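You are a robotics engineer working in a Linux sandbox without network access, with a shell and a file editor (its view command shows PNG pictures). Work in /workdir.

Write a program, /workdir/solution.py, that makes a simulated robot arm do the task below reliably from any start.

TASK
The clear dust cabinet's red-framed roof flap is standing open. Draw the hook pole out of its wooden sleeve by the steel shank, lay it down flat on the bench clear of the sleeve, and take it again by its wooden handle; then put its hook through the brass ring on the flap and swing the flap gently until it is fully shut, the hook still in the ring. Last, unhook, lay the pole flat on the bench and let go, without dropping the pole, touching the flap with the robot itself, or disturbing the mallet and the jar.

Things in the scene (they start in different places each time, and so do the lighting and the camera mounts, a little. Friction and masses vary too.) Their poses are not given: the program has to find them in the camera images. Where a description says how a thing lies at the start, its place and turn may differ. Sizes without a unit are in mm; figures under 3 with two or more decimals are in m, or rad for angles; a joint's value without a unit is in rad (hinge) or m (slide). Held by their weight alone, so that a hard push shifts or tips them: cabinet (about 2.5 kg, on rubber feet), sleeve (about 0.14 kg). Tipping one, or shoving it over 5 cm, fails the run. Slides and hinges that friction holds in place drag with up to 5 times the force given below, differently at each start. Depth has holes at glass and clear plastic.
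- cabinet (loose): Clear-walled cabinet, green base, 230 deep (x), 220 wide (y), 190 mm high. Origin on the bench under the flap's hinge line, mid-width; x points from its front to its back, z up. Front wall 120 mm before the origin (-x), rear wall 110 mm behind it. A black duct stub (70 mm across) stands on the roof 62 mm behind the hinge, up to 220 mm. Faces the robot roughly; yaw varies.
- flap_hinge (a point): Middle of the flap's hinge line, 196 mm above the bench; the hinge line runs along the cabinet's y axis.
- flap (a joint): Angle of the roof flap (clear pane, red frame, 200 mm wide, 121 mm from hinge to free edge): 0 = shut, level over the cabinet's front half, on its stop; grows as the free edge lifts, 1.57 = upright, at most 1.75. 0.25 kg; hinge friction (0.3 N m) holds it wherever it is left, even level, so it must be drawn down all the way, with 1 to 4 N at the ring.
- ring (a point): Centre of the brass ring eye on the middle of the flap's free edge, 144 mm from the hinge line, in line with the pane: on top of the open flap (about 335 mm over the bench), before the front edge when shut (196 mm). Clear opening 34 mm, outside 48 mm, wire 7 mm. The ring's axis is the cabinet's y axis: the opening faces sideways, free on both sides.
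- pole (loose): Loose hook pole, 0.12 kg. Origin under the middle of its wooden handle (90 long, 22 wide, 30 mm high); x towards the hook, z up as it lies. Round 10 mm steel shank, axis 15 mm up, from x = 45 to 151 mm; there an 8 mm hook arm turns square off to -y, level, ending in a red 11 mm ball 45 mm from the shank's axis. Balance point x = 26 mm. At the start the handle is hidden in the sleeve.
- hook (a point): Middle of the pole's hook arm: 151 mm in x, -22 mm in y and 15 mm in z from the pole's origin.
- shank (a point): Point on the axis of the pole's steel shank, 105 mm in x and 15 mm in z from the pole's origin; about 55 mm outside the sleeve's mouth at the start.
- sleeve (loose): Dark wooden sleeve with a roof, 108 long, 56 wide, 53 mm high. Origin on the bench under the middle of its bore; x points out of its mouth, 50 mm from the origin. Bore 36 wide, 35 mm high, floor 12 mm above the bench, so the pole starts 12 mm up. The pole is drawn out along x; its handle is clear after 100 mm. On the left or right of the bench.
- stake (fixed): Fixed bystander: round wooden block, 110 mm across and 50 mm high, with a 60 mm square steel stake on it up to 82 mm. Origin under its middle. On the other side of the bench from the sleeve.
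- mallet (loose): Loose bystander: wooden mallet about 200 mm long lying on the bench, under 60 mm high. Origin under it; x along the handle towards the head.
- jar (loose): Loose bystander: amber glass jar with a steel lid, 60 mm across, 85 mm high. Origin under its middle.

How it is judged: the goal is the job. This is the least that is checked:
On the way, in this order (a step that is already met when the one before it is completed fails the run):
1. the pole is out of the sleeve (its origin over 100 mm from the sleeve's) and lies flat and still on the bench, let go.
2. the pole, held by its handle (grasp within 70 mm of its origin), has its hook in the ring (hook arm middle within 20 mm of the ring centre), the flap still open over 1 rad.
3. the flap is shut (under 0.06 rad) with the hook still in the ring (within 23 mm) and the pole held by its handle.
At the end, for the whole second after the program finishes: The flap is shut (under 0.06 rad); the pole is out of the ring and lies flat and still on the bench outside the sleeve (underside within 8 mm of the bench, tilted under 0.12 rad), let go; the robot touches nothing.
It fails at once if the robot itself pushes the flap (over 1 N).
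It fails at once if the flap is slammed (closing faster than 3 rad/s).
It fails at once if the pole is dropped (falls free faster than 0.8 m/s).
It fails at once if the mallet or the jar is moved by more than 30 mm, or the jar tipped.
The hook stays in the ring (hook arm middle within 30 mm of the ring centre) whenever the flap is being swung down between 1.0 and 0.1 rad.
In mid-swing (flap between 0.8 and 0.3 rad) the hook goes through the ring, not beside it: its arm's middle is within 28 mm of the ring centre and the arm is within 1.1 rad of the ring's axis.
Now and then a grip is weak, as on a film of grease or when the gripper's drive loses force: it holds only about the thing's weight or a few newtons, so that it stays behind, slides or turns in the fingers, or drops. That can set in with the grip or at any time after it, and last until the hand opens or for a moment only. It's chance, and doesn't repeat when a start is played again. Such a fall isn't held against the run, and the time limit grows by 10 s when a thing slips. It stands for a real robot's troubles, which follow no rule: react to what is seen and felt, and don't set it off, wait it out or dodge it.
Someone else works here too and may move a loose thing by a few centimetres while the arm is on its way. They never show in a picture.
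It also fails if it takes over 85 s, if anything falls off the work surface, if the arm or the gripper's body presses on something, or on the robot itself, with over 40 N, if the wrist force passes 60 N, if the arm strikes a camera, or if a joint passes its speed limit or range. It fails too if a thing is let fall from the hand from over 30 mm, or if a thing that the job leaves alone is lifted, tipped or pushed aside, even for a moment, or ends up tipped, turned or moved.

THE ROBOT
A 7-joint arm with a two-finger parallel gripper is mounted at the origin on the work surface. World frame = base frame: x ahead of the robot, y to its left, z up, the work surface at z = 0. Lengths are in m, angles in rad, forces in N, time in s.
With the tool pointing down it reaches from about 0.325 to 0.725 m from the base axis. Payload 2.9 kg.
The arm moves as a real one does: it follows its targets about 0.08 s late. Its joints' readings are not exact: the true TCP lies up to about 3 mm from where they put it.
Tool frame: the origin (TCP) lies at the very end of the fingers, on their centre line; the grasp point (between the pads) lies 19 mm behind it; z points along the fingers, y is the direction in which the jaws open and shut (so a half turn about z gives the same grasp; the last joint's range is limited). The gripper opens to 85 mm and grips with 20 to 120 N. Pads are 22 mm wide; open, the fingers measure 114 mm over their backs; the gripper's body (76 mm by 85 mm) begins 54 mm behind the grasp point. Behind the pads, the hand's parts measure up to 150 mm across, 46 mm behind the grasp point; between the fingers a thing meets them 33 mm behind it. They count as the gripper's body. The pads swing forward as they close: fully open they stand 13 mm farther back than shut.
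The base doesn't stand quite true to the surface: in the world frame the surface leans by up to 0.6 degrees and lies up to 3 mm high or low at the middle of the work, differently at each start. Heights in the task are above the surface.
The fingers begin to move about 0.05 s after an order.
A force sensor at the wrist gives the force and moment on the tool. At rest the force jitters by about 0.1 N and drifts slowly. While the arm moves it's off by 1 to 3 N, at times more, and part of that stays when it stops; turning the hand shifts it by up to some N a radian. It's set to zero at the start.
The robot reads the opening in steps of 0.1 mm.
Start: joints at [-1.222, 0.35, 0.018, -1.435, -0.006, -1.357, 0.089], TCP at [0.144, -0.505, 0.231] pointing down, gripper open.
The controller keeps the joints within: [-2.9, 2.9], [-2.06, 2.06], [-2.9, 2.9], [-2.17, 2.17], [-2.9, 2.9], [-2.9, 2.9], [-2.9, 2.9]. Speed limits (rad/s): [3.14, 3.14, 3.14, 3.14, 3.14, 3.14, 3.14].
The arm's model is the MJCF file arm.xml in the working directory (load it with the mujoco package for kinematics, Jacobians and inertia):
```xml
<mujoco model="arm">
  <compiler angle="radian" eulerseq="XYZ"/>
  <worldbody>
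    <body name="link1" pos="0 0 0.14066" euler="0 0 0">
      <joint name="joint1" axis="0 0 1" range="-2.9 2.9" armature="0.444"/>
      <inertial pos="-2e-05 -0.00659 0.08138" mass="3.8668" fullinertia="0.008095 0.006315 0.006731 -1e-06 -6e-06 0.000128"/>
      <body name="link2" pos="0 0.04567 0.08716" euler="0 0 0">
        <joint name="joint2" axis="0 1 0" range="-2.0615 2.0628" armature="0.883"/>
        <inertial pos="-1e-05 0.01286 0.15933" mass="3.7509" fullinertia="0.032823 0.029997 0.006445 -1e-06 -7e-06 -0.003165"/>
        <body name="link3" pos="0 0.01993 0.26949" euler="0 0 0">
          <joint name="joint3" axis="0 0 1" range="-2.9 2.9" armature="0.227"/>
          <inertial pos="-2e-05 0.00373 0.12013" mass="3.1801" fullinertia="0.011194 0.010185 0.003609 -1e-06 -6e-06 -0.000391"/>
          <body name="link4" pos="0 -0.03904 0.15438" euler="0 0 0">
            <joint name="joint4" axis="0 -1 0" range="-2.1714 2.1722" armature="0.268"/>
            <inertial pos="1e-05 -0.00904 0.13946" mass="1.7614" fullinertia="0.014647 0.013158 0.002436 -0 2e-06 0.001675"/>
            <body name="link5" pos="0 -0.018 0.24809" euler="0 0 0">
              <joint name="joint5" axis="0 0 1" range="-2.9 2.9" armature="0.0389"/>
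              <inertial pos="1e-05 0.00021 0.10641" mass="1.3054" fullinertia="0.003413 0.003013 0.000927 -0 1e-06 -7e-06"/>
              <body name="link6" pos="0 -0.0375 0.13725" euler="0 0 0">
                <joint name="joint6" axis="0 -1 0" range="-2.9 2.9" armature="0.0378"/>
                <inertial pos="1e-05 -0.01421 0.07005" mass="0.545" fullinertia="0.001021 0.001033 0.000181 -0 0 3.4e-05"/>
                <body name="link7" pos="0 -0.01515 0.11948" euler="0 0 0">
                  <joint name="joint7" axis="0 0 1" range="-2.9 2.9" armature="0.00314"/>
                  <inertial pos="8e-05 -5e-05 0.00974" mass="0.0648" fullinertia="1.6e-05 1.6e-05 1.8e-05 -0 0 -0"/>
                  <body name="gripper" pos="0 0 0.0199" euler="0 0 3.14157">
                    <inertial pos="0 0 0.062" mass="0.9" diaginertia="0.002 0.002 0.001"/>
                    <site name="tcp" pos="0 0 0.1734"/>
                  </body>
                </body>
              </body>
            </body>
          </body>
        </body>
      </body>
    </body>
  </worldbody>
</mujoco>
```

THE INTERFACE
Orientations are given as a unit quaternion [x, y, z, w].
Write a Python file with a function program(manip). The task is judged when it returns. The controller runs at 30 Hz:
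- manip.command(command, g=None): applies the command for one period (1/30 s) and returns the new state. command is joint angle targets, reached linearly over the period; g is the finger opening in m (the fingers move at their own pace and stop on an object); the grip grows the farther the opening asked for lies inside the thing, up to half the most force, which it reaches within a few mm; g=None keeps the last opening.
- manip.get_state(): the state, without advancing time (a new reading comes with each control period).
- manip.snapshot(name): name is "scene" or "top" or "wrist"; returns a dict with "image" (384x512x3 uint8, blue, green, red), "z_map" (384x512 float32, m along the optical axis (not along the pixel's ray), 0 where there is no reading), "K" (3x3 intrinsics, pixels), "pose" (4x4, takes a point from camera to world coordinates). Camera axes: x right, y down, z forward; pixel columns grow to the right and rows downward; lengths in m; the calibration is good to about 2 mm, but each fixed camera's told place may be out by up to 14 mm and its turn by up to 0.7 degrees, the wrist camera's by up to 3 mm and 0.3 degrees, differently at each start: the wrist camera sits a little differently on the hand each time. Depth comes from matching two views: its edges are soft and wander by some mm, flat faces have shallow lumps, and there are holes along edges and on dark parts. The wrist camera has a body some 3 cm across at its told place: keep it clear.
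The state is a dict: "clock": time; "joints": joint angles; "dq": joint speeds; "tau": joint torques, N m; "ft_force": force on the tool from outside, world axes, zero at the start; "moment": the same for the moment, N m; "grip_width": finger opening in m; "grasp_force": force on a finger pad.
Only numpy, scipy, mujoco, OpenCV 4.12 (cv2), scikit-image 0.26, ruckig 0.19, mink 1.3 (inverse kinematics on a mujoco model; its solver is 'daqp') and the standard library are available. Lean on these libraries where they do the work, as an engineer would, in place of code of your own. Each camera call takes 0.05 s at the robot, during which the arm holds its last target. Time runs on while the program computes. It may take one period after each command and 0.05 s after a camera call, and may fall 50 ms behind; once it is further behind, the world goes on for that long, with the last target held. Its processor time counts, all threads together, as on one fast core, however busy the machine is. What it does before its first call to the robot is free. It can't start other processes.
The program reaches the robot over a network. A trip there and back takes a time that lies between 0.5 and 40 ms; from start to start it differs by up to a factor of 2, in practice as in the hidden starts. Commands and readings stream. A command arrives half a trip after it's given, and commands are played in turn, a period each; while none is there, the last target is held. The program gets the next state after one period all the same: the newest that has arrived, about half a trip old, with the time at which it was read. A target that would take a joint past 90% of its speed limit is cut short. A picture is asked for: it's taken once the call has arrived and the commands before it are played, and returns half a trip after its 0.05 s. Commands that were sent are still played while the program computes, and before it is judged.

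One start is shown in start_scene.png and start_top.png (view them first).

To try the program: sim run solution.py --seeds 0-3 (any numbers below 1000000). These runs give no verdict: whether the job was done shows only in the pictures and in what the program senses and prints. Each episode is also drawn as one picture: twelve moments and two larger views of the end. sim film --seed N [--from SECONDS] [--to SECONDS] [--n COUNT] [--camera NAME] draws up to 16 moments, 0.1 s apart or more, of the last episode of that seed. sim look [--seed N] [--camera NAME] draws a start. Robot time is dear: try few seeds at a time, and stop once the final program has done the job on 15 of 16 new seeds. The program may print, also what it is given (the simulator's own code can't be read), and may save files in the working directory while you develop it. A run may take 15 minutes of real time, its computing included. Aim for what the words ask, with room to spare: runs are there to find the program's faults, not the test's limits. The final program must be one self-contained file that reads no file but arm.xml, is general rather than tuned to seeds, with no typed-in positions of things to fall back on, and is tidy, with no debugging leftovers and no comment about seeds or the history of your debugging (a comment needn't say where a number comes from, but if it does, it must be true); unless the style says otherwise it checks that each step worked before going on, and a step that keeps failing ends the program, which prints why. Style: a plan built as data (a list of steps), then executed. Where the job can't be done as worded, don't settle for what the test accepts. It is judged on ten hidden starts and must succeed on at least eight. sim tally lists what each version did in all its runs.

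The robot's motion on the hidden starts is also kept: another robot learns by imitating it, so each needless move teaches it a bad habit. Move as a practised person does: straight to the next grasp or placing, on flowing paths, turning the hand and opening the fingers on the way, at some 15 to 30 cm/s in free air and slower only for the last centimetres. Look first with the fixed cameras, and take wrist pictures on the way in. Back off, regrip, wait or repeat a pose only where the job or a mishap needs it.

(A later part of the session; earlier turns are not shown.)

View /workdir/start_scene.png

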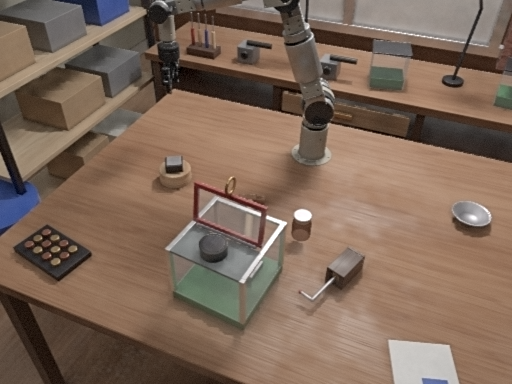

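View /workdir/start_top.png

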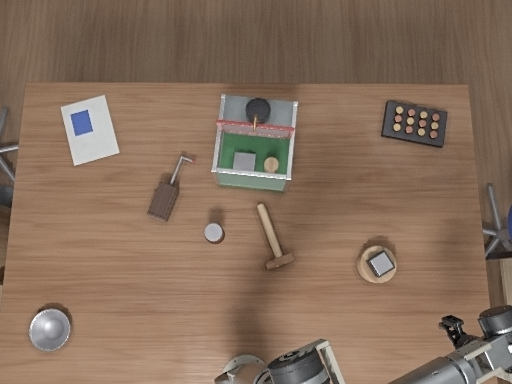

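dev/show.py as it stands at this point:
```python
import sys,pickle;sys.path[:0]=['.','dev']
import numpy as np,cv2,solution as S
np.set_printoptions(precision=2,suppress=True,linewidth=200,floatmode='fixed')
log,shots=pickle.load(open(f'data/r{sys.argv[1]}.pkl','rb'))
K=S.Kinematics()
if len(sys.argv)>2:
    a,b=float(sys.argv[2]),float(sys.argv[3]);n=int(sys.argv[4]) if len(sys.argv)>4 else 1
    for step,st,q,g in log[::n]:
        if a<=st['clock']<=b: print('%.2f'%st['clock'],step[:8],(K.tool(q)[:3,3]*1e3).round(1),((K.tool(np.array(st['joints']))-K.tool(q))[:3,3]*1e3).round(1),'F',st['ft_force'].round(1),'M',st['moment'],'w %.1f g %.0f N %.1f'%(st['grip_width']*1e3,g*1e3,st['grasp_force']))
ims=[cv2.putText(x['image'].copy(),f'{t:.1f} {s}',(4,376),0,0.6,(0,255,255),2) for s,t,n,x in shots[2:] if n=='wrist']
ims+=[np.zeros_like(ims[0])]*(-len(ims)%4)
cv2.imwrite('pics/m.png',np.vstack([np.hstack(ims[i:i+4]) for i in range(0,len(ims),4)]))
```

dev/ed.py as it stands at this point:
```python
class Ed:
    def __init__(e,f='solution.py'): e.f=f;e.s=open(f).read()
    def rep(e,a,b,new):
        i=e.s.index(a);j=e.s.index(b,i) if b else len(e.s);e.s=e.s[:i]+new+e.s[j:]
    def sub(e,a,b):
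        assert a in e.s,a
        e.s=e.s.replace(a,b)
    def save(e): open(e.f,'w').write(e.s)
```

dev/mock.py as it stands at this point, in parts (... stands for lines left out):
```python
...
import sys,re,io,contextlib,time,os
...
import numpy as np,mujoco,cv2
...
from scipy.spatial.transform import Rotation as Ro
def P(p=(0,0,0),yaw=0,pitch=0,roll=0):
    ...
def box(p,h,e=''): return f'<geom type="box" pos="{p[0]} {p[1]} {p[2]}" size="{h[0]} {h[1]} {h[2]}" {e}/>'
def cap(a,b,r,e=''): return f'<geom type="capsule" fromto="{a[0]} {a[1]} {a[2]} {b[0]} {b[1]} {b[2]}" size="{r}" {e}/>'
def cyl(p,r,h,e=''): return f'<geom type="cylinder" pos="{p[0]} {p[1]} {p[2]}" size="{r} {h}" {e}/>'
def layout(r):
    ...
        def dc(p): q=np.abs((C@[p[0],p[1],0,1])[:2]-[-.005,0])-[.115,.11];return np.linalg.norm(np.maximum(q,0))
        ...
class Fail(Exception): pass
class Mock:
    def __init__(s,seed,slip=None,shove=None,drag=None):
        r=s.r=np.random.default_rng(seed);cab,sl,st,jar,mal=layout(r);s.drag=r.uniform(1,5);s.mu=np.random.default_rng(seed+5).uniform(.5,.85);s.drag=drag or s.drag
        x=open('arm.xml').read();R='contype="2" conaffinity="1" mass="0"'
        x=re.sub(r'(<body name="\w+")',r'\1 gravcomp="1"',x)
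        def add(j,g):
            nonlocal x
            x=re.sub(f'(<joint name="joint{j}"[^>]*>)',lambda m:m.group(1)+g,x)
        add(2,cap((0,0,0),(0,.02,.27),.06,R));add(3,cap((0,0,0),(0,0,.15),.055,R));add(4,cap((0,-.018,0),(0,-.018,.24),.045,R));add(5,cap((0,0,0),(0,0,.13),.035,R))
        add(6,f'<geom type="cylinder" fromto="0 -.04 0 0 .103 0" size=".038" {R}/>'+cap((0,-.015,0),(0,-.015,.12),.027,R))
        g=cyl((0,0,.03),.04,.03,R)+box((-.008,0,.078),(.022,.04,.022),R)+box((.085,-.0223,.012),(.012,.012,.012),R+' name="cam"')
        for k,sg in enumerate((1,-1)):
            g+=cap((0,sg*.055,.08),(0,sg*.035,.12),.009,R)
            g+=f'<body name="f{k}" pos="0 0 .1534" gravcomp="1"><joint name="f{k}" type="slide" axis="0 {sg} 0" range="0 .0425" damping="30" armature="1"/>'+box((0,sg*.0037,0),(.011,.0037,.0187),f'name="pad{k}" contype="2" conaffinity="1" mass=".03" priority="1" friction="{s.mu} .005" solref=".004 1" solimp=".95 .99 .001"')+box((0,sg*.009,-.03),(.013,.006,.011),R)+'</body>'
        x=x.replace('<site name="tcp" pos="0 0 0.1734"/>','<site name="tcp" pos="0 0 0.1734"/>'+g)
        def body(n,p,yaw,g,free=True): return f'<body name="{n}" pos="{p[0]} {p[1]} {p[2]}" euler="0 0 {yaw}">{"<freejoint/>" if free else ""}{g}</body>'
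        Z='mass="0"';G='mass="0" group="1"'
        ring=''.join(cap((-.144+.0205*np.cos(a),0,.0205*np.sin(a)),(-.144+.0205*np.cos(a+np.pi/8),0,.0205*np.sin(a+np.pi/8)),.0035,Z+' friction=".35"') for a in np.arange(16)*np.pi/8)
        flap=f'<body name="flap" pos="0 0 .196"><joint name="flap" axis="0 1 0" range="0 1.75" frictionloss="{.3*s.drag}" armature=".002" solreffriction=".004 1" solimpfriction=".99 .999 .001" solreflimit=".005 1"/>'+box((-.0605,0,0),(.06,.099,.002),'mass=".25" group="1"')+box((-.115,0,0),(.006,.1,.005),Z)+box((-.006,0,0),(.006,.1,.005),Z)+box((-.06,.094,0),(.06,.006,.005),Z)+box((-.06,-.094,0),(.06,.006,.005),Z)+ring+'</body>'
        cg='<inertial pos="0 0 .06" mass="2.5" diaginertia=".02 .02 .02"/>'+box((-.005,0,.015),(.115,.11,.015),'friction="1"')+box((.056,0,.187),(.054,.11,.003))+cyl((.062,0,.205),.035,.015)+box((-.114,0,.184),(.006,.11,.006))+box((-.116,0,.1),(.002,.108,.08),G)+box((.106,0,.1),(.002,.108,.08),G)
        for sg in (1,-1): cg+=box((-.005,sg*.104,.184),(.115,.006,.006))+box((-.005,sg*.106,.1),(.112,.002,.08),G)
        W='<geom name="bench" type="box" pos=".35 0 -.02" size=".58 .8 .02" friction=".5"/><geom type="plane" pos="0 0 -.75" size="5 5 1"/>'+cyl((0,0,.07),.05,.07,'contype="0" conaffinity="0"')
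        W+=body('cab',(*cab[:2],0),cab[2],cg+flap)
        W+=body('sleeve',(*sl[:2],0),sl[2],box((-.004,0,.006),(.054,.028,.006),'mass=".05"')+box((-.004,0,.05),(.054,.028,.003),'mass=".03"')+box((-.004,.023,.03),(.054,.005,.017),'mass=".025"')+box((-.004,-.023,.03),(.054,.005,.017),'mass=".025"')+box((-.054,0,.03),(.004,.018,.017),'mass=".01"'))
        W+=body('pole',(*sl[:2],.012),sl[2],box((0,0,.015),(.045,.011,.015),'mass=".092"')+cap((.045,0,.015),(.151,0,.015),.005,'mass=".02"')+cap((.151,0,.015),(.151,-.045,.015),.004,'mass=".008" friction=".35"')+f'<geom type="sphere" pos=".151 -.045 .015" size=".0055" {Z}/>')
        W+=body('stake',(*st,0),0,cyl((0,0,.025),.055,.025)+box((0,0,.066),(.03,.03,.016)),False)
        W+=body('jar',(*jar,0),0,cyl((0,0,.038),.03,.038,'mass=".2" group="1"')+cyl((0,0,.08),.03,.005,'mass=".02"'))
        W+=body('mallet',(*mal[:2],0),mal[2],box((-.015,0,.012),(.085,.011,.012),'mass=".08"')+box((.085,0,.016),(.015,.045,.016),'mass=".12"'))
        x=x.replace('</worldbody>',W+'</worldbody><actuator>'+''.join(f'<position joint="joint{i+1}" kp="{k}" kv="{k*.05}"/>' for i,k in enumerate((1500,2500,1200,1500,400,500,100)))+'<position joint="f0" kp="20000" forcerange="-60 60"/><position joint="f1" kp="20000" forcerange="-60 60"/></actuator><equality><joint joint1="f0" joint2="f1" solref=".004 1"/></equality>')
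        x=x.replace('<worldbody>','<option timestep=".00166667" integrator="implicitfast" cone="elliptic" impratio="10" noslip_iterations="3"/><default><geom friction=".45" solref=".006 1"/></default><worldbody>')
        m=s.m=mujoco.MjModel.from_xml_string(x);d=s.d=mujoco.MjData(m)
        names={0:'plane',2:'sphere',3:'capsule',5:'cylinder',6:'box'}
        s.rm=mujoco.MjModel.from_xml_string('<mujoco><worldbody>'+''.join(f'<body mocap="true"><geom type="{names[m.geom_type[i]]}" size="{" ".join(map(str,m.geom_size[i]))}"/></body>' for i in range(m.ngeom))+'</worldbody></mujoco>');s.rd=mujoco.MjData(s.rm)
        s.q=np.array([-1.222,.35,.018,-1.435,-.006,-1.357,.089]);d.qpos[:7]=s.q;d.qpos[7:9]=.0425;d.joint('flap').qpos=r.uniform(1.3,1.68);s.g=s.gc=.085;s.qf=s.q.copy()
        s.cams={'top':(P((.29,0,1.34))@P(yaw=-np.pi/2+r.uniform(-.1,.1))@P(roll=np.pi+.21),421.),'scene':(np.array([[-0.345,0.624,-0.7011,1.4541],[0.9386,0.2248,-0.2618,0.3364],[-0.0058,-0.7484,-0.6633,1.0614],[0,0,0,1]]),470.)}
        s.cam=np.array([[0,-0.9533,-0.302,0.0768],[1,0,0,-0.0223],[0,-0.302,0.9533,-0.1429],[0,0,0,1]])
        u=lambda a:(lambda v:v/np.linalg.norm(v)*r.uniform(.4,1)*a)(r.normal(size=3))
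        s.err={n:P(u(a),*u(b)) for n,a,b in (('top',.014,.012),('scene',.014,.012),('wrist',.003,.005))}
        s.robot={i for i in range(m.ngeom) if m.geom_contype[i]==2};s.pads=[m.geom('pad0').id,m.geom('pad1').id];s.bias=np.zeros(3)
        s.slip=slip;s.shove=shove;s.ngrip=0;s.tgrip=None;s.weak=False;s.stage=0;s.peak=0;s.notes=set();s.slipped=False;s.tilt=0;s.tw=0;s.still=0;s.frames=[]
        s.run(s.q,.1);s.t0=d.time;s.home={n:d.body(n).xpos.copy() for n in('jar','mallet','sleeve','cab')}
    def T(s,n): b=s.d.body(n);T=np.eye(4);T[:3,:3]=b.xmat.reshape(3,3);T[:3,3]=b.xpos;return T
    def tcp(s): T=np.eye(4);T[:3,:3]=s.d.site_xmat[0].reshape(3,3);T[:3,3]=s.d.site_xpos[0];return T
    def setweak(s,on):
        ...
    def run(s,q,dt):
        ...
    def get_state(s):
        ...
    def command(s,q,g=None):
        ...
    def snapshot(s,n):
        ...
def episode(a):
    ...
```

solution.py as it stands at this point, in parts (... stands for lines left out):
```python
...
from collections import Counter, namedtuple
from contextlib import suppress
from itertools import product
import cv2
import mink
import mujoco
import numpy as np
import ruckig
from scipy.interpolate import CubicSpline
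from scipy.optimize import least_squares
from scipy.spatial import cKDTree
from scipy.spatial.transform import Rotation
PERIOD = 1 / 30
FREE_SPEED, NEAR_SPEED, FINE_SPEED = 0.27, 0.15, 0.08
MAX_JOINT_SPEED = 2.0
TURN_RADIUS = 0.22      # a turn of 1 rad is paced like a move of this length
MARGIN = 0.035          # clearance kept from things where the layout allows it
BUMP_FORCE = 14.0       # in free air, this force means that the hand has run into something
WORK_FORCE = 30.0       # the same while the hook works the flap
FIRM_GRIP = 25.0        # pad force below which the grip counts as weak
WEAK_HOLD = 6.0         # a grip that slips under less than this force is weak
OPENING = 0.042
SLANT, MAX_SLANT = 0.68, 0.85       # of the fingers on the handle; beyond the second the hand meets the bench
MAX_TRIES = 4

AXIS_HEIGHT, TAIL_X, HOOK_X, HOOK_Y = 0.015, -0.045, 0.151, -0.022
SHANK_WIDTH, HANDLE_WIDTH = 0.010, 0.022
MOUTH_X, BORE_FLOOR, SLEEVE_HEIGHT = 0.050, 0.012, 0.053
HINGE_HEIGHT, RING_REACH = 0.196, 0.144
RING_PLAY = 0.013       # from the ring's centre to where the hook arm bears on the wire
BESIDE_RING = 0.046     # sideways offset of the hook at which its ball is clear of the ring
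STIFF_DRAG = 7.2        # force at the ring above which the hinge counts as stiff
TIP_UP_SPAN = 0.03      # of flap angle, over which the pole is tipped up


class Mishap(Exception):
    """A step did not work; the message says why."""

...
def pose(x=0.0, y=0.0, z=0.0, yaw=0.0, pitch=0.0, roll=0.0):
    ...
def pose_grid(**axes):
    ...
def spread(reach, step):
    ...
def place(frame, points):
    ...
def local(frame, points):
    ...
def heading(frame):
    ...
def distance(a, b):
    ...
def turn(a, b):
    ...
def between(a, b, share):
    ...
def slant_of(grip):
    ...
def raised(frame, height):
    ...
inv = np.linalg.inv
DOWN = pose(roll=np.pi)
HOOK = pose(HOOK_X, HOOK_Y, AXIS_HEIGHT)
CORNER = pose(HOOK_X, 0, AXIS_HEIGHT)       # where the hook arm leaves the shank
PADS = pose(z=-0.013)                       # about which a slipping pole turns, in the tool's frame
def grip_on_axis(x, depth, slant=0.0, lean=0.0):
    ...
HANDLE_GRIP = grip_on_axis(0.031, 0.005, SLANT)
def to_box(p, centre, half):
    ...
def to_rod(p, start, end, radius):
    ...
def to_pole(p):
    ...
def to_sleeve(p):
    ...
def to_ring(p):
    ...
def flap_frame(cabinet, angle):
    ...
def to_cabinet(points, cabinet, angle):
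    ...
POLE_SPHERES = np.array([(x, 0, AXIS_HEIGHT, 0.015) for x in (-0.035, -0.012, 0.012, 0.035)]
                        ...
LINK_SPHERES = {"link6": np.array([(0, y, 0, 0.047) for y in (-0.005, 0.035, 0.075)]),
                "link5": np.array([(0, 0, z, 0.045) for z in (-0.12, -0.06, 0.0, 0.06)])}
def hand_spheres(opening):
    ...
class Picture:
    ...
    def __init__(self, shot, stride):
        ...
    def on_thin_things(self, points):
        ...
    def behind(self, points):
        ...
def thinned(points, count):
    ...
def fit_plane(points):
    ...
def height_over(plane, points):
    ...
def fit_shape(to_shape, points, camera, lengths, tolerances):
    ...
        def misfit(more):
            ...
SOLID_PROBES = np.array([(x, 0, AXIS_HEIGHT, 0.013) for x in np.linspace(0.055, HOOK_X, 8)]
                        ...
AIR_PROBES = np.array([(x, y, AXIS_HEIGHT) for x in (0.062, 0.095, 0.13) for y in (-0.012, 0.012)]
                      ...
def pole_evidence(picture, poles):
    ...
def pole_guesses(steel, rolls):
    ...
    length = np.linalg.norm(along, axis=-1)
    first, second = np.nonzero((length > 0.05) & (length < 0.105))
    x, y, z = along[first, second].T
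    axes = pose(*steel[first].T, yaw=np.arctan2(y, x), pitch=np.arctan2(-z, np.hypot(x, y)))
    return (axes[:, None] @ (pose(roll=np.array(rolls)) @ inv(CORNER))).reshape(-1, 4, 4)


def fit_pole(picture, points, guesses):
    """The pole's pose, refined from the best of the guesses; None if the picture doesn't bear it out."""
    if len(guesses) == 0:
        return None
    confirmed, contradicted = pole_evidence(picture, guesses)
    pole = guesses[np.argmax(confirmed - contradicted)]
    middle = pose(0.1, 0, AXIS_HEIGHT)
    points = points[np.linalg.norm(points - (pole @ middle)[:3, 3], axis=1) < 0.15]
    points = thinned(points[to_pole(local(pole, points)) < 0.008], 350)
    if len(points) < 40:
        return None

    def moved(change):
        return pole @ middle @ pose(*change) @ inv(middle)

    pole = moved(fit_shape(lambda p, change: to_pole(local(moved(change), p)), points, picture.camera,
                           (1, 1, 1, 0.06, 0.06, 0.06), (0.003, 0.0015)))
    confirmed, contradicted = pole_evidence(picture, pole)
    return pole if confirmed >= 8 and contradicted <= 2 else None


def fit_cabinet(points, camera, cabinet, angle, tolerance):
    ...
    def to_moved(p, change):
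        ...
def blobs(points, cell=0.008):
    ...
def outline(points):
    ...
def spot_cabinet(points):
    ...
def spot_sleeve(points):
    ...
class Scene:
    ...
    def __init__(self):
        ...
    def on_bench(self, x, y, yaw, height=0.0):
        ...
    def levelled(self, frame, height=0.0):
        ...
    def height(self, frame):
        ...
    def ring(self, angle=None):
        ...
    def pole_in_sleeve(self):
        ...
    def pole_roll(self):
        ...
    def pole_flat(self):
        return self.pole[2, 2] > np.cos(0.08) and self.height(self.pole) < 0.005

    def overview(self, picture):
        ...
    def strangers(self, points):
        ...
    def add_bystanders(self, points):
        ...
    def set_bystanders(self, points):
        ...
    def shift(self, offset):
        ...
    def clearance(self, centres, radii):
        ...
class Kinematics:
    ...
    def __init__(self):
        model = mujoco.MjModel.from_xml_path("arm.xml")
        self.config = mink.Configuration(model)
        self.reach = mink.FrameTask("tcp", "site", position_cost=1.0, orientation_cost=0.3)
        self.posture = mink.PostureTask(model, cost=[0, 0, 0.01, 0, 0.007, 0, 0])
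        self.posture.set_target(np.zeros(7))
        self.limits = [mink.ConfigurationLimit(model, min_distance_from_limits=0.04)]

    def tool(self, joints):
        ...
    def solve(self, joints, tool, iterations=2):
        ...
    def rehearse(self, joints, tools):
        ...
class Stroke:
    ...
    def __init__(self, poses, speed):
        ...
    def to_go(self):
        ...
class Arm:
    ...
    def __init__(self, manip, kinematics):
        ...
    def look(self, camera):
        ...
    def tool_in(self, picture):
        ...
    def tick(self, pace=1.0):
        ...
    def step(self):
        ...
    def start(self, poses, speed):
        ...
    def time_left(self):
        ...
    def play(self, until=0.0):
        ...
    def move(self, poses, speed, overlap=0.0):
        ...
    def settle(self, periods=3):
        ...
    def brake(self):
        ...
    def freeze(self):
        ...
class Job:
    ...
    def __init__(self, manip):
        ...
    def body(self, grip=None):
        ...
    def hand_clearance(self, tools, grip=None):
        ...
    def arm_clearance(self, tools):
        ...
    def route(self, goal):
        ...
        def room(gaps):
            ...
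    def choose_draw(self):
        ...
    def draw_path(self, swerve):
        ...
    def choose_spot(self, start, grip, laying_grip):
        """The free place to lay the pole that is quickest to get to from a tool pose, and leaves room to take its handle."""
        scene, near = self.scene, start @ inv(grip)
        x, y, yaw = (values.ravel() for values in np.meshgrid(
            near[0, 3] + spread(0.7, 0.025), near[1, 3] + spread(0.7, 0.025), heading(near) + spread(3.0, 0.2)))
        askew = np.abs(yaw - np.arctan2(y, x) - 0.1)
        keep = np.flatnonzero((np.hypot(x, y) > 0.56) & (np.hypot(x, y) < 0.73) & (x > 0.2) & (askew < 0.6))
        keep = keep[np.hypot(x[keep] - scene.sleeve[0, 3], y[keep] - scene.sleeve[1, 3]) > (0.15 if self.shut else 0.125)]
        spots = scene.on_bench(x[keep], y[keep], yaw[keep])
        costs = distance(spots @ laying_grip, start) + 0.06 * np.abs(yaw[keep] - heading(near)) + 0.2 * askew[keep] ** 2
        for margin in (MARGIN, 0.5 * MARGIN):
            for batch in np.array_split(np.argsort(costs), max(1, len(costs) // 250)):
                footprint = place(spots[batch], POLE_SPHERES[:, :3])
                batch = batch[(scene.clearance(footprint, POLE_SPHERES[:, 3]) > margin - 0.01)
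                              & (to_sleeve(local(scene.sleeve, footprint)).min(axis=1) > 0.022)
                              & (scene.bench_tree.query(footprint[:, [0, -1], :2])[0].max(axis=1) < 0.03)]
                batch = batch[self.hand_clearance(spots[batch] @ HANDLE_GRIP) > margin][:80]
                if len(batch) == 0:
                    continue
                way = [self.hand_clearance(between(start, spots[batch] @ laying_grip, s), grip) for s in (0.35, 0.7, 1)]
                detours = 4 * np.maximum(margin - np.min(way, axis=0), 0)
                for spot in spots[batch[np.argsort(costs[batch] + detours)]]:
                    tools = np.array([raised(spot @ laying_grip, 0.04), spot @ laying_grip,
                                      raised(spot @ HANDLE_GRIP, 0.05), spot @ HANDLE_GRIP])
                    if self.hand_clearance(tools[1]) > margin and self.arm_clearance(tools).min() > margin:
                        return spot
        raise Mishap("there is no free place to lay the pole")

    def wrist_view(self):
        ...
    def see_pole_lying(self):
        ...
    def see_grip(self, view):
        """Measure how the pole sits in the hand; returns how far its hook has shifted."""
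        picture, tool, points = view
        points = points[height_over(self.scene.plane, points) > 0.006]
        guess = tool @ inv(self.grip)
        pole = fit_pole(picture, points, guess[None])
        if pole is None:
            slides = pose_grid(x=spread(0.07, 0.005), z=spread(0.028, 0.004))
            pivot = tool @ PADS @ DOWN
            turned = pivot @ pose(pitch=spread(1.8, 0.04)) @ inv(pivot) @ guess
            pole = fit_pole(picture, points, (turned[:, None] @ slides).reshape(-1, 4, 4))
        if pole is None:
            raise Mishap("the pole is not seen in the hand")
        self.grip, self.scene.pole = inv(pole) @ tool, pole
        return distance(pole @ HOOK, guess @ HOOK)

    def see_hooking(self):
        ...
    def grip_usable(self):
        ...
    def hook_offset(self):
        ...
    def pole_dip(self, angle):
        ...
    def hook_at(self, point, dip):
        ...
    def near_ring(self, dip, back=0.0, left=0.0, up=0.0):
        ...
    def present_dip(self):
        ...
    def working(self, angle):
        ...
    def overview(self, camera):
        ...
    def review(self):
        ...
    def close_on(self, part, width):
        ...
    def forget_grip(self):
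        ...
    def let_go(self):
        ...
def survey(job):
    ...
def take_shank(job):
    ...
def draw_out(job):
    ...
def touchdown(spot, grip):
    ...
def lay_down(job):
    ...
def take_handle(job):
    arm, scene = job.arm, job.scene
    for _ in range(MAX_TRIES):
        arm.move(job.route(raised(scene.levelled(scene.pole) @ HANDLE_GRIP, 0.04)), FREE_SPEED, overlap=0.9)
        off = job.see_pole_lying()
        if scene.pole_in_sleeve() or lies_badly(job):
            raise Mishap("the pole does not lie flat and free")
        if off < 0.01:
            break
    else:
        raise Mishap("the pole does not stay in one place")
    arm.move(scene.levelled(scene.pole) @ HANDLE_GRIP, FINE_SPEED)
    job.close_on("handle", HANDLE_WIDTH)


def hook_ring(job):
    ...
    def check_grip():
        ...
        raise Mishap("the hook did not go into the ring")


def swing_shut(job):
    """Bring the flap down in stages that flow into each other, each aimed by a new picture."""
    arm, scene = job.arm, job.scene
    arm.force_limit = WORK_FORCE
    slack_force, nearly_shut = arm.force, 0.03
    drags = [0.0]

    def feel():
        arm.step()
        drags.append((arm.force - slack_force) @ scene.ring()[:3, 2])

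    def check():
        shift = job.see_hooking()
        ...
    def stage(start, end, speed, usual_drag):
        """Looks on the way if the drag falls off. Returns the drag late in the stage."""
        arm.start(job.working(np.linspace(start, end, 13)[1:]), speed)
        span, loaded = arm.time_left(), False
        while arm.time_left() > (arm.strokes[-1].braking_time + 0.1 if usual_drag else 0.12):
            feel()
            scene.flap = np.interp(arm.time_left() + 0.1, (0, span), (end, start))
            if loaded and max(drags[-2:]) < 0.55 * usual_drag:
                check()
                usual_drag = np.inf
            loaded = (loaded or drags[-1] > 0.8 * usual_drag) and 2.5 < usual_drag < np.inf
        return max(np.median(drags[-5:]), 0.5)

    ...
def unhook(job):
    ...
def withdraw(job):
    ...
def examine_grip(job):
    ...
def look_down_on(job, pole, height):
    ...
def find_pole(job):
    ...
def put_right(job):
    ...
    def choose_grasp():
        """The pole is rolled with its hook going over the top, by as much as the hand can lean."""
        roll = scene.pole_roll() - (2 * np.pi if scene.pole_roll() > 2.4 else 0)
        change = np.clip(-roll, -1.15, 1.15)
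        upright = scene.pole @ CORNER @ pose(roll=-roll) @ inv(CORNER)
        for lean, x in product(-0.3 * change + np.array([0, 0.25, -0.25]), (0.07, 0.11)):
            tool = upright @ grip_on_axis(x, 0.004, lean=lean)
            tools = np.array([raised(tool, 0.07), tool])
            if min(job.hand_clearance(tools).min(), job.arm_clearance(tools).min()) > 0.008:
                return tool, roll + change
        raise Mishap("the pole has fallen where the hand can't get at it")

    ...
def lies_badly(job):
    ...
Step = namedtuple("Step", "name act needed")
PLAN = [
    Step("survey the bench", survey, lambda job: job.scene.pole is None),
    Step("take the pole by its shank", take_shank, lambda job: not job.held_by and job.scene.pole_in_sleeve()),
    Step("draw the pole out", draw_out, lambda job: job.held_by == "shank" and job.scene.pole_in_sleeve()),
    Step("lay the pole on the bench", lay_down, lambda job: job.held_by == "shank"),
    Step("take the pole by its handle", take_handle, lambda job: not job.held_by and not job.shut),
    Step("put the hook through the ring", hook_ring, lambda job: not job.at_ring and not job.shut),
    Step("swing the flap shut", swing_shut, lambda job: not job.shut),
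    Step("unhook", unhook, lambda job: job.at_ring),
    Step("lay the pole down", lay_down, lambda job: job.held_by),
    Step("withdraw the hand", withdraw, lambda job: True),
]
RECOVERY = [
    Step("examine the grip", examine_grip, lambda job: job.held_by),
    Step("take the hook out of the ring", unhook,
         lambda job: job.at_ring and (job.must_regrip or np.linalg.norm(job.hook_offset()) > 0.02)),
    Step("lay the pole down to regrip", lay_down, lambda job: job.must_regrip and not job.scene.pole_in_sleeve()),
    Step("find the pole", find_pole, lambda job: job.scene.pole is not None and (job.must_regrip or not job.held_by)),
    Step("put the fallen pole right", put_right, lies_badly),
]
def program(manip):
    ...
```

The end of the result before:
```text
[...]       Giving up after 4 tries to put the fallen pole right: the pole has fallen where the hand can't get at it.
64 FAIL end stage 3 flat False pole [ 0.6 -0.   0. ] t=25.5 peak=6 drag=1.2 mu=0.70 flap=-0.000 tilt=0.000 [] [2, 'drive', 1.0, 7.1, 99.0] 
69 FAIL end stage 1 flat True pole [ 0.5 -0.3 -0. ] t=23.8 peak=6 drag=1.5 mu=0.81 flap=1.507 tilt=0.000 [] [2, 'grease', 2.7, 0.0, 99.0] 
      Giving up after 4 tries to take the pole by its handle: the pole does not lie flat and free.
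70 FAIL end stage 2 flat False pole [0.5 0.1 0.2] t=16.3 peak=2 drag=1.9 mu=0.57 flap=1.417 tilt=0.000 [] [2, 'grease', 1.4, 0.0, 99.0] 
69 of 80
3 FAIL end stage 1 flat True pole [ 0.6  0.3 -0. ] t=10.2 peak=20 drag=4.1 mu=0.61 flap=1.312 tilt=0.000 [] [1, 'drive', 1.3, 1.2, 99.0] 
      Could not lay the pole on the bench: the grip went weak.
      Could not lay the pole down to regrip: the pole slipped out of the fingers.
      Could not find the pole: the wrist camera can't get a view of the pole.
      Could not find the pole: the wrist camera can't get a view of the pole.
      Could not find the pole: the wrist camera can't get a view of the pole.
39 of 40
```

```bash
cd /workdir; for a in "slip2 69" "slip2 24" "slip2 25" "slip2 36" "slip2 62" "slip2 64" "slip1 3"; do echo "== $a"; python dev/mock.py $a | sed -n '/Could/,/KEY/p' | cut -c1-190 | head -34 > "/tmp/o_${a// /_}.txt" & done; wait; tail -n 40 /tmp/o_*
```

```text
== slip2 69
== slip2 24
== slip2 25
== slip2 36
== slip2 62
== slip2 64
== slip1 3
==> /tmp/o_slip1_3.txt <==
Could not lay the pole on the bench: the grip went weak.
6.83 examine the grip
  6.83 grip at [82.1 -1.1 10. ] rpy deg [0.5 4.  1.6] shift 2.6
6.83 lay the pole down to regrip
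  7.48 grip at [81.7 -2.2 11.1] rpy deg [-16.5  12.    0.8] shift 3.1
Could not lay the pole down to regrip: the pole slipped out of the fingers.
8.65 examine the grip
8.65 find the pole
Could not find the pole: the wrist camera can't get a view of the pole.
9.35 find the pole
Could not find the pole: the wrist camera can't get a view of the pole.
9.35 find the pole
Could not find the pole: the wrist camera can't get a view of the pole.
9.35 find the pole
Giving up after 4 tries to find the pole: the wrist camera can't get a view of the pole.
KEY 15556
      Could not lay the pole on the bench: the grip went weak.
      Could not lay the pole down to regrip: the pole slipped out of the fingers.
      Could not find the pole: the wrist camera can't get a view of the pole.
      Could not find the pole: the wrist camera can't get a view of the pole.
      Could not find the pole: the wrist camera can't get a view of the pole.

==> /tmp/o_slip2_24.txt <==
Could not put the hook through the ring: the pole has shifted in the fingers.
10.74 examine the grip
  10.74 grip at [33.5 -0.6 25.5] rpy deg [  0.5 -39.3   0.5] shift 0.5
10.74 lay the pole down to regrip
  12.33 grip at [33.  -0.2 25.4] rpy deg [  0.6 -39.4   0.2] shift 0.6
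15.06 find the pole
  16.16 pole [526.7 278.2   1.4] h -0.0 ypr [27.2  0.1 -0.4] moved 0.9
16.16 take the pole by its handle
  17.05 pole [525.3 277.9   1.6] h 0.0 ypr [26.9  0.2  0.1] moved 2.0
17.97 put the hook through the ring
  20.00 grip at [33.6  0.1 11.2] rpy deg [ -0.2 -39.1   0.1] shift 0.6
  20.03 cab [642.7 -17.7   1.3] yaw 0.078 flap 1.530 hook [ -4.8 138.6 -39.9] F [ 0.7 -0.8 -1.6]
  20.53 grip at [33.3 -0.4 11.2] rpy deg [ -0.  -38.9   0.4] shift 0.4
  20.56 cab [642.2 -17.2   1.2] yaw 0.081 flap 1.529 hook [-18.6  50.9 -30. ] F [ 0.2  0.8 -1.3]
  21.32 grip at [33.2 -0.5 11.2] rpy deg [  0.2 -39.    0.5] shift 0.1
  21.35 cab [642.4 -17.2   1.2] yaw 0.077 flap 1.531 hook [ 0.6  8.4 -0.6] F [ 1.6  1.  -0.4]
21.35 swing the flap shut
  22.01 grip at [33.5  0.3 11. ] rpy deg [  0.1 -39.1  -0.2] shift 0.3
  22.05 cab [642.6 -17.    1.2] yaw 0.079 flap 1.491 hook [  5.2   0.7 -12. ] F [9.  2.  0.9]
  22.77 grip at [33.4  0.2 10.9] rpy deg [  0.4 -38.9  -0.3] shift 0.8
  22.81 cab [642.6 -16.6   1.1] yaw 0.079 flap 1.201 hook [  5.2   0.6 -12.1] F [7.9 1.7 1.6]
  23.47 grip at [33.8 -0.1 11.1] rpy deg [  0.3 -38.   -0. ] shift 1.7
  23.50 cab [642.8 -17.9   1. ] yaw 0.074 flap 0.758 hook [ -0.1   1.  -13.2] F [5.3 0.9 4.9]
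  25.17 grip at [49.   2.8  5.5] rpy deg [17.7  8.3  0.3] shift 100.2
Could not swing the flap shut: the cabinet is not where it was last seen.
25.26 examine the grip
  25.26 grip at [48.5  5.3  6.5] rpy deg [30.6  8.2 -0.2] shift 5.1
Could not examine the grip: the cabinet is not where it was last seen.
25.35 examine the grip
  25.35 grip at [45.8  6.3  7. ] rpy deg [40.1  8.   0.2] shift 4.4
Could not examine the grip: the cabinet is not where it was last seen.
25.45 examine the grip
  25.45 grip at [22.4 -0.1  5.4] rpy deg [-0.   8.5 -0.1] shift 27.5
  25.54 cab [644.4 -17.    6.8] yaw 0.086 flap 0.624 hook [14.1 -0.8 -8.9] F [ 0.8  0.2 -0.9]

==> /tmp/o_slip2_25.txt <==
Could not swing the flap shut: the flap is not quite shut.
17.29 examine the grip
  17.29 grip at [43.6 -0.8 14.5] rpy deg [-22.3 -28.8   0.1] shift 5.7
  17.38 cab [682.3  48.4   3.1] yaw 0.089 flap 0.013 hook [  1.9  -0.2 -13.9] F [ 0.2 -0.4  0.4]
17.38 swing the flap shut
  20.08 grip at [51.3  5.4 21.8] rpy deg [-39.2 -19.3   0.2] shift 6.3
  20.17 cab [681.6  46.4   1.9] yaw 0.073 flap 0.021 hook [  3.1   2.4 -19.3] F [-0.9 -0.9 -0.9]
20.17 unhook
Could not unhook: the pole slipped out of the fingers.
21.81 examine the grip
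21.81 find the pole
  23.67 pole [489.1  51.6  -5.1] h -7.8 ypr [65.5 -1.4  0.8] moved 41.1
23.67 withdraw the hand
  24.39 pole [488.2  51.8  -4.8] h -7.5 ypr [64.9 -1.4  0.1] moved 1.4
The flap is shut and the pole lies on the bench.
KEY 43039
      Could not swing the flap shut: the flap is not quite shut.
      Could not unhook: the pole slipped out of the fingers.

==> /tmp/o_slip2_36.txt <==
Could not swing the flap shut: the pole is slipping in the fingers.
13.42 examine the grip
  13.42 grip at [27.6 -2.3 25.7] rpy deg [  0.4 -26.1   0.1] shift 3.7
  13.51 cab [716.5   0.7   1.1] yaw -0.181 flap 1.355 hook [ -0.9   0.  -12.3] F [ 0.6  0.6 -2.4]
13.51 take the hook out of the ring
14.45 lay the pole down to regrip
Could not lay the pole down to regrip: the pole slipped out of the fingers.
14.88 examine the grip
14.88 find the pole
  16.67 pole [443.9  89.8   2.4] h 2.0 ypr [ 1.7  2.6 -0.1] moved 14.2
16.67 put the fallen pole right
Could not put the fallen pole right: the pole has fallen where the hand can't get at it.
16.67 find the pole
  17.70 pole [444.2  90.2   0.4] h -0.0 ypr [ 1.8  0.  -0.6] moved 7.0
17.70 put the fallen pole right
Could not put the fallen pole right: the pole has fallen where the hand can't get at it.
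17.70 find the pole
  17.93 pole [444.   90.    0.3] h -0.0 ypr [ 2.3 -0.1  0.3] moved 1.9
17.93 put the fallen pole right
Could not put the fallen pole right: the pole has fallen where the hand can't get at it.
17.93 find the pole
  18.12 pole [444.3  90.1   0.3] h -0.1 ypr [ 2.  -0.  -0.4] moved 1.3
18.12 put the fallen pole right
Giving up after 4 tries to put the fallen pole right: the pole has fallen where the hand can't get at it.
KEY 37303
      Could not swing the flap shut: the pole is slipping in the fingers.
      Could not lay the pole down to regrip: the pole slipped out of the fingers.
      Could not put the fallen pole right: the pole has fallen where the hand can't get at it.
      Could not put the fallen pole right: the pole has fallen where the hand can't get at it.
      Could not put the fallen pole right: the pole has fallen where the hand can't get at it.

==> /tmp/o_slip2_62.txt <==
Could not unhook: the pole slipped out of the fingers.
16.09 examine the grip
16.09 find the pole
  17.59 pole [407.1   5.2  -1.4] h -2.6 ypr [19.5 -8.1  0.2] moved 54.8
17.59 put the fallen pole right
Could not put the fallen pole right: the pole has fallen where the hand can't get at it.
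17.59 find the pole
  18.61 pole [398.6  19.7  17.2] h 15.9 ypr [18.  -6.5 89.3] moved 80.0
18.61 put the fallen pole right
Could not put the fallen pole right: the pole has fallen where the hand can't get at it.
18.61 find the pole
  19.14 pole [398.7  18.7  17.3] h 16.1 ypr [18.8 -6.4 90.2] moved 2.1
19.14 put the fallen pole right
Could not put the fallen pole right: the pole has fallen where the hand can't get at it.
19.14 find the pole
  19.37 pole [399.3  19.   17.1] h 15.9 ypr [18.7 -6.5 89.8] moved 1.0
19.37 put the fallen pole right
Giving up after 4 tries to put the fallen pole right: the pole has fallen where the hand can't get at it.
KEY 39706
      Could not unhook: the pole slipped out of the fingers.
      Could not put the fallen pole right: the pole has fallen where the hand can't get at it.
      Could not put the fallen pole right: the pole has fallen where the hand can't get at it.
      Could not put the fallen pole right: the pole has fallen where the hand can't get at it.
      Giving up after 4 tries to put the fallen pole right: the pole has fallen where the hand can't get at it.

==> /tmp/o_slip2_64.txt <==
Could not swing the flap shut: the grip went weak.
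15.10 examine the grip
  15.10 grip at [30.5  0.9 26.8] rpy deg [  0.2 -25.7   0.1] shift 12.2
  15.19 cab [692.   -1.3   9.4] yaw -0.084 flap 0.119 hook [ 45.3   2.  -25.2] F [-0.1 -1.2 -0.4]
15.19 take the hook out of the ring
Could not take the hook out of the ring: the pole slipped out of the fingers.
15.43 examine the grip
15.43 find the pole
Could not find the pole: the pole is not where it was last seen.
17.51 find the pole
Could not find the pole: the pole is not where it was last seen.
19.95 find the pole
Could not find the pole: the pole is not where it was last seen.
22.39 find the pole
Giving up after 4 tries to find the pole: the pole is not where it was last seen.
KEY 51538
      Could not swing the flap shut: the grip went weak.
      Could not take the hook out of the ring: the pole slipped out of the fingers.
      Could not find the pole: the pole is not where it was last seen.
      Could not find the pole: the pole is not where it was last seen.
      Could not find the pole: the pole is not where it was last seen.

==> /tmp/o_slip2_69.txt <==
Could not put the hook through the ring: the pole has shifted in the fingers.
10.51 examine the grip
  10.51 grip at [35.  -2.6 14.6] rpy deg [ -0.  -42.    0.2] shift 0.4
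10.51 lay the pole down to regrip
  12.06 grip at [36.2 -2.3 16.1] rpy deg [  0.3 -42.6  -0.2] shift 2.8
14.76 find the pole
  15.93 pole [ 506.3 -257.5    1. ] h 0.1 ypr [-15.1   0.1   0.2] moved 1.9
15.93 take the pole by its handle
  16.81 pole [ 505.8 -258.5    0.2] h -0.1 ypr [-14.4   0.1  -0.2] moved 1.4
Could not take the pole by its handle: the pole does not lie flat and free.
16.95 find the pole
  18.01 pole [ 506.7 -257.8    0.8] h -0.1 ypr [-14.6  -0.    0.3] moved 1.5
18.01 take the pole by its handle
  18.90 pole [ 506.1 -257.8    0.3] h -0.0 ypr [-14.8   0.    0.3] moved 1.2
Could not take the pole by its handle: the pole does not lie flat and free.
19.03 find the pole
  20.10 pole [ 506.7 -257.5    0.7] h -0.2 ypr [-14.8  -0.   -0.2] moved 1.0
20.10 take the pole by its handle
  20.99 pole [ 506.  -258.5    0.3] h -0.1 ypr [-14.3   0.1  -0.1] moved 1.0
Could not take the pole by its handle: the pole does not lie flat and free.
21.12 find the pole
  22.19 pole [ 506.9 -257.5    0.9] h -0.0 ypr [-14.9  -0.    0.3] moved 1.5
22.19 take the pole by its handle
  23.07 pole [ 506.  -258.     0.3] h -0.1 ypr [-14.7   0.1   0.1] moved 1.1
Giving up after 4 tries to take the pole by its handle: the pole does not lie flat and free.
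KEY 54733
      Could not put the hook through the ring: the pole has shifted in the fingers.
      Could not take the pole by its handle: the pole does not lie flat and free.
      Could not take the pole by its handle: the pole does not lie flat and free.
      Could not take the pole by its handle: the pole does not lie flat and free.
      Giving up after 4 tries to take the pole by its handle: the pole does not lie flat and free.
```

```bash
cd /workdir; k=$(python dev/mock.py slip2 24 | grep KEY | awk '{print $2}'); python dev/show.py $k 23.3 25.3 2
```

```text
23.31 swing th [412.30 -12.60 319.20] [7.90 0.80 5.60] F [5.70 1.30 5.50] M [0.00 0.00 0.00] w 21.7 g 0 N 59.9
23.37 swing th [407.80 -13.00 314.00] [8.20 0.90 7.90] F [5.70 0.70 4.70] M [0.00 0.00 0.00] w 21.7 g 0 N 59.9
23.50 swing th [404.60 -13.20 309.10] [5.80 0.60 6.70] F [5.20 1.00 4.90] M [0.00 0.00 0.00] w 21.7 g 0 N 60.0
23.57 swing th [403.00 -13.40 305.80] [5.10 0.60 6.50] F [4.00 0.40 5.50] M [0.00 0.00 0.00] w 21.8 g 0 N 59.8
23.63 swing th [402.30 -13.60 303.70] [3.70 0.70 5.10] F [2.20 0.60 5.00] M [0.00 0.00 0.00] w 21.8 g 0 N 59.6
23.70 swing th [401.70 -13.80 301.10] [3.10 0.80 5.10] F [0.50 2.10 6.70] M [0.00 0.00 0.00] w 21.8 g 0 N 59.5
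23.77 swing th [400.40 -13.90 296.70] [3.30 0.60 6.60] F [1.70 2.50 6.00] M [0.00 0.00 0.00] w 21.8 g 0 N 58.9
23.83 swing th [399.50 -14.00 291.90] [3.10 0.40 7.30] F [0.60 0.60 7.10] M [0.00 0.00 0.00] w 21.8 g 0 N 59.8
23.90 swing th [399.00 -14.00 287.00] [2.60 0.20 7.50] F [1.50 2.60 6.80] M [0.00 0.00 0.00] w 21.8 g 0 N 58.9
23.97 swing th [399.00 -14.00 282.10] [2.00 0.00 7.50] F [ 1.70 -1.80  6.50] M [0.00 0.00 0.00] w 21.8 g 0 N 59.9
24.03 swing th [399.50 -14.00 277.10] [ 1.40 -0.10  7.50] F [ 1.10 -0.80  5.20] M [0.00 0.00 0.00] w 21.8 g 0 N 59.9
24.10 swing th [400.30 -13.90 272.00] [ 0.50 -0.20  7.40] F [-2.00  1.10  5.70] M [0.00 0.00 0.00] w 21.8 g 0 N 58.7
24.17 swing th [401.60 -13.80 267.00] [-0.30 -0.40  7.20] F [-1.70  1.90  5.40] M [0.00 0.00 0.00] w 21.8 g 0 N 58.8
24.23 swing th [403.00 -13.70 262.70] [-0.70 -0.50  6.50] F [-2.80  0.70  6.10] M [0.00 0.00 0.00] w 21.8 g 0 N 58.8
24.30 swing th [404.00 -13.70 260.20] [-0.90 -0.50  4.40] F [-5.90 -1.50  5.60] M [0.00 0.00 0.00] w 21.8 g 0 N 60.0
24.37 swing th [404.40 -13.60 258.80] [-0.90 -0.60  2.60] F [-5.70 -0.60  5.80] M [0.00 0.00 0.00] w 21.8 g 0 N 59.9
24.43 swing th [404.70 -13.60 257.50] [-0.70 -0.60  2.20] F [-5.70 -1.90  6.00] M [0.00 0.00 0.00] w 21.8 g 0 N 59.9
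24.50 swing th [404.90 -13.60 256.20] [-0.70 -0.60  2.20] F [-5.60 -1.40  5.50] M [0.00 0.00 0.00] w 21.7 g 0 N 59.9
24.57 swing th [405.20 -13.60 254.90] [-0.60 -0.60  2.30] F [-6.20 -1.30  5.80] M [0.00 0.00 0.00] w 21.7 g 0 N 59.9
24.63 swing th [405.40 -13.60 253.60] [-0.60 -0.70  2.30] F [-5.00 -1.50  5.30] M [0.00 0.00 0.00] w 21.7 g 0 N 59.9
24.70 swing th [405.70 -13.50 252.40] [-0.60 -0.70  2.30] F [-4.60 -1.10  6.20] M [0.00 0.00 0.00] w 21.7 g 0 N 59.8
24.77 swing th [405.90 -13.50 251.10] [-0.60 -0.70  2.30] F [-4.80 -0.60  5.50] M [0.00 0.00 0.00] w 21.7 g 0 N 59.8
24.83 swing th [406.20 -13.50 249.80] [-0.60 -0.70  2.30] F [-3.60  0.90  4.70] M [0.00 0.00 0.00] w 21.7 g 0 N 59.3
24.90 swing th [406.50 -13.50 248.50] [-0.60 -0.70  2.30] F [-3.50 -0.40  5.40] M [0.00 0.00 0.00] w 21.7 g 0 N 59.7
24.97 swing th [406.70 -13.50 247.30] [-0.60 -0.70  2.30] F [-4.00 -0.70  6.20] M [0.00 0.00 0.00] w 21.7 g 0 N 59.8
25.03 swing th [406.90 -13.50 246.50] [-0.50 -0.70  1.80] F [-3.70  1.00  5.70] M [0.00 0.00 0.00] w 21.7 g 0 N 59.4
25.10 swing th [406.40 -14.20 247.80] [ 0.00 -0.00 -0.30] F [-3.30 -0.90  5.10] M [0.00 0.00 0.00] w 21.7 g 0 N 59.9
25.17 swing th [406.40 -14.20 247.80] [-0.00 -0.10 -0.20] F [0.90 0.00 0.30] M [0.00 0.00 0.00] w 21.7 g 0 N 59.9
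```

```bash
cd /workdir; python - <<'E'
import sys;sys.path.insert(0,'dev')
from ed import Ed
e=Ed()
e.sub("STIFF_DRAG = 7.2 ","STIFF_DRAG = 6.0 ")
e.sub("""    slack_force, nearly_shut = arm.force, 0.03
    drags = [0.0]
""","""    nearly_shut, forces, drags = 0.03, [arm.force], [0.0]
""")
e.sub("""        arm.step()
        drags.append((arm.force - slack_force) @ scene.ring()[:3, 2])""",'''        """One period. The first few, before the hook bears on the ring, give the force's zero."""
        arm.step()
        forces.append(arm.force)
        drags.append((arm.force - np.mean(forces[:7], axis=0)) @ scene.ring()[:3, 2])''')
e.sub("return max(np.median(drags[-5:]), 0.5)","return max(np.median(drags[-7 if usual_drag else -3:]), 0.5)")
e.sub("(np.hypot(x, y) > 0.56)","(np.hypot(x, y) > 0.58)")
e.sub("""        self.config = mink.Configuration(model)
""","""        model.joint("joint4").range[1] = -0.15      # the elbow must never straighten through
        self.config = mink.Configuration(model)
""")
e.sub("def fit_pole(picture, points, guesses):","def fit_pole(picture, points, guesses, may_roll=True):")
e.sub("""        return pole @ middle @ pose(*change) @ inv(middle)""","""        return pole @ middle @ pose(*change) @ inv(middle)""")
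e.sub("""                           (1, 1, 1, 0.06, 0.06, 0.06), (0.003, 0.0015)))""","""                           (1, 1, 1, 0.06, 0.06, 0.06)[:6 if may_roll else 5], (0.003, 0.0015)))""")
e.sub("""        guess = tool @ inv(self.grip)
        pole = fit_pole(picture, points, guess[None])""","""        guess, may_roll = tool @ inv(self.grip), self.held_by == "shank"
        pole = fit_pole(picture, points, guess[None], may_roll)""")
e.sub("(turned[:, None] @ slides).reshape(-1, 4, 4))","(turned[:, None] @ slides).reshape(-1, 4, 4), may_roll)")
e.sub("self.height(self.pole) < 0.005","abs(self.height(self.pole)) < 0.005")
e.sub("""        if scene.pole_in_sleeve() or lies_badly(job):
""","""        if scene.pole_in_sleeve() or not scene.pole_flat() or job.hand_clearance(scene.pole @ HANDLE_GRIP) < 0.005:
""")
e.sub("product(-0.3 * change + np.array([0, 0.25, -0.25]), (0.07, 0.11))","product(-0.3 * change + np.array([0, 0.25, -0.25, 0.5, -0.5]), (0.07, 0.1, 0.13))")
e.sub("job.arm_clearance(tools).min()) > 0.008:","job.arm_clearance(tools).min()) > 0.002 and abs(lean) < 0.55:")
e.save()
m=Ed('dev/mock.py');m.sub('uniform(.5,.85)','uniform(.58,.9)');m.save()
E
python dev/mock.py slip2 0-79 q | grep -v Could; python dev/mock.py slip1 0-23 q;  python dev/mock.py plain 100-179 | grep -B1 -E "Could|FAIL|body|fast| of "
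```

```text
1 FAIL force t=22.4 peak=64 drag=2.2 mu=0.75 flap=1.469 tilt=0.000 ['pad-sleeve'] [2, 'drive', 0.9, 2.8, 99.0] 
6 FAIL end stage 2 flat False pole [0.6 0.1 0.2] t=23.9 peak=9 drag=4.5 mu=0.62 flap=1.318 tilt=0.000 [] [2, 'drive', 1.3, 5.2, 99.0] 
7 FAIL end stage 1 flat False pole [0.5 0.1 0.1] t=22.3 peak=4 drag=3.0 mu=0.66 flap=1.510 tilt=0.000 [] [2, 'drive', 1.2, 2.2, 99.0] 
19 FAIL end stage 2 flat False pole [0.5 0.1 0.1] t=20.4 peak=10 drag=3.9 mu=0.69 flap=0.359 tilt=0.000 [] [2, 'grease', 1.1, 7.2, 99.0] 
      Giving up after 4 tries to find the pole: the pole is not where it was last seen.
28 FAIL end stage 1 flat False pole [0.6 0.  0.2] t=15.9 peak=1 drag=4.9 mu=0.72 flap=1.430 tilt=0.000 [] [2, 'grease', 1.0, 2.8, 99.0] 
      Giving up after 4 tries to find the pole: the pole is not where it was last seen.
41 FAIL end stage 2 flat False pole [0.6 0.1 0. ] t=18.0 peak=9 drag=3.4 mu=0.87 flap=0.965 tilt=0.000 [] [2, 'drive', 1.0, 6.2, 0.4] 
62 FAIL end stage 3 flat False pole [0.4 0.1 0. ] t=19.8 peak=13 drag=1.5 mu=0.71 flap=-0.000 tilt=0.000 [] [2, 'drive', 0.9, 7.9, 0.4] 
      Giving up after 4 tries to put the fallen pole right: the pole has fallen where the hand can't get at it.
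64 FAIL end stage 3 flat False pole [ 0.5 -0.   0. ] t=16.0 peak=5 drag=1.2 mu=0.77 flap=-0.000 tilt=0.000 [] [2, 'drive', 1.0, 7.1, 99.0] 
      Giving up after 4 tries to examine the grip: the pole is not seen in the hand.
70 FAIL end stage 2 flat False pole [0.6 0.1 0.2] t=16.3 peak=3 drag=1.9 mu=0.65 flap=1.408 tilt=0.000 [] [2, 'grease', 1.4, 0.0, 99.0] 
73 FAIL end stage 2 flat False pole [ 0.5 -0.   0.1] t=17.9 peak=3 drag=1.5 mu=0.71 flap=0.822 tilt=0.000 [] [2, 'grease', 1.2, 4.9, 0.4] 
      Giving up after 4 tries to find the pole: the pole is not where it was last seen.
79 FAIL end stage 3 flat False pole [ 0.4 -0.   0. ] t=23.8 peak=16 drag=3.1 mu=0.81 flap=-0.001 tilt=0.000 [] [2, 'grease', 1.0, 9.4, 0.4] 
69 of 80
24 of 24
105 ok t=22.8 peak=11 drag=2.3 mu=0.88 flap=-0.001 tilt=0.000 []  
      Could not put the hook through the ring: the cabinet has been moved.
--
117 ok t=21.5 peak=19 drag=4.9 mu=0.84 flap=-0.001 tilt=0.000 []  
      Could not survey the bench: the sleeve is not in the top picture.
--
121 ok t=24.4 peak=18 drag=3.6 mu=0.58 flap=-0.001 tilt=0.000 []  
      Could not put the hook through the ring: the cabinet has been moved.
--
129 ok t=24.5 peak=19 drag=4.9 mu=0.89 flap=-0.001 tilt=0.000 []  
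      Could not put the hook through the ring: the cabinet has been moved.
--
179 ok t=22.2 peak=22 drag=4.7 mu=0.59 flap=-0.001 tilt=0.000 []  
80 of 80
```

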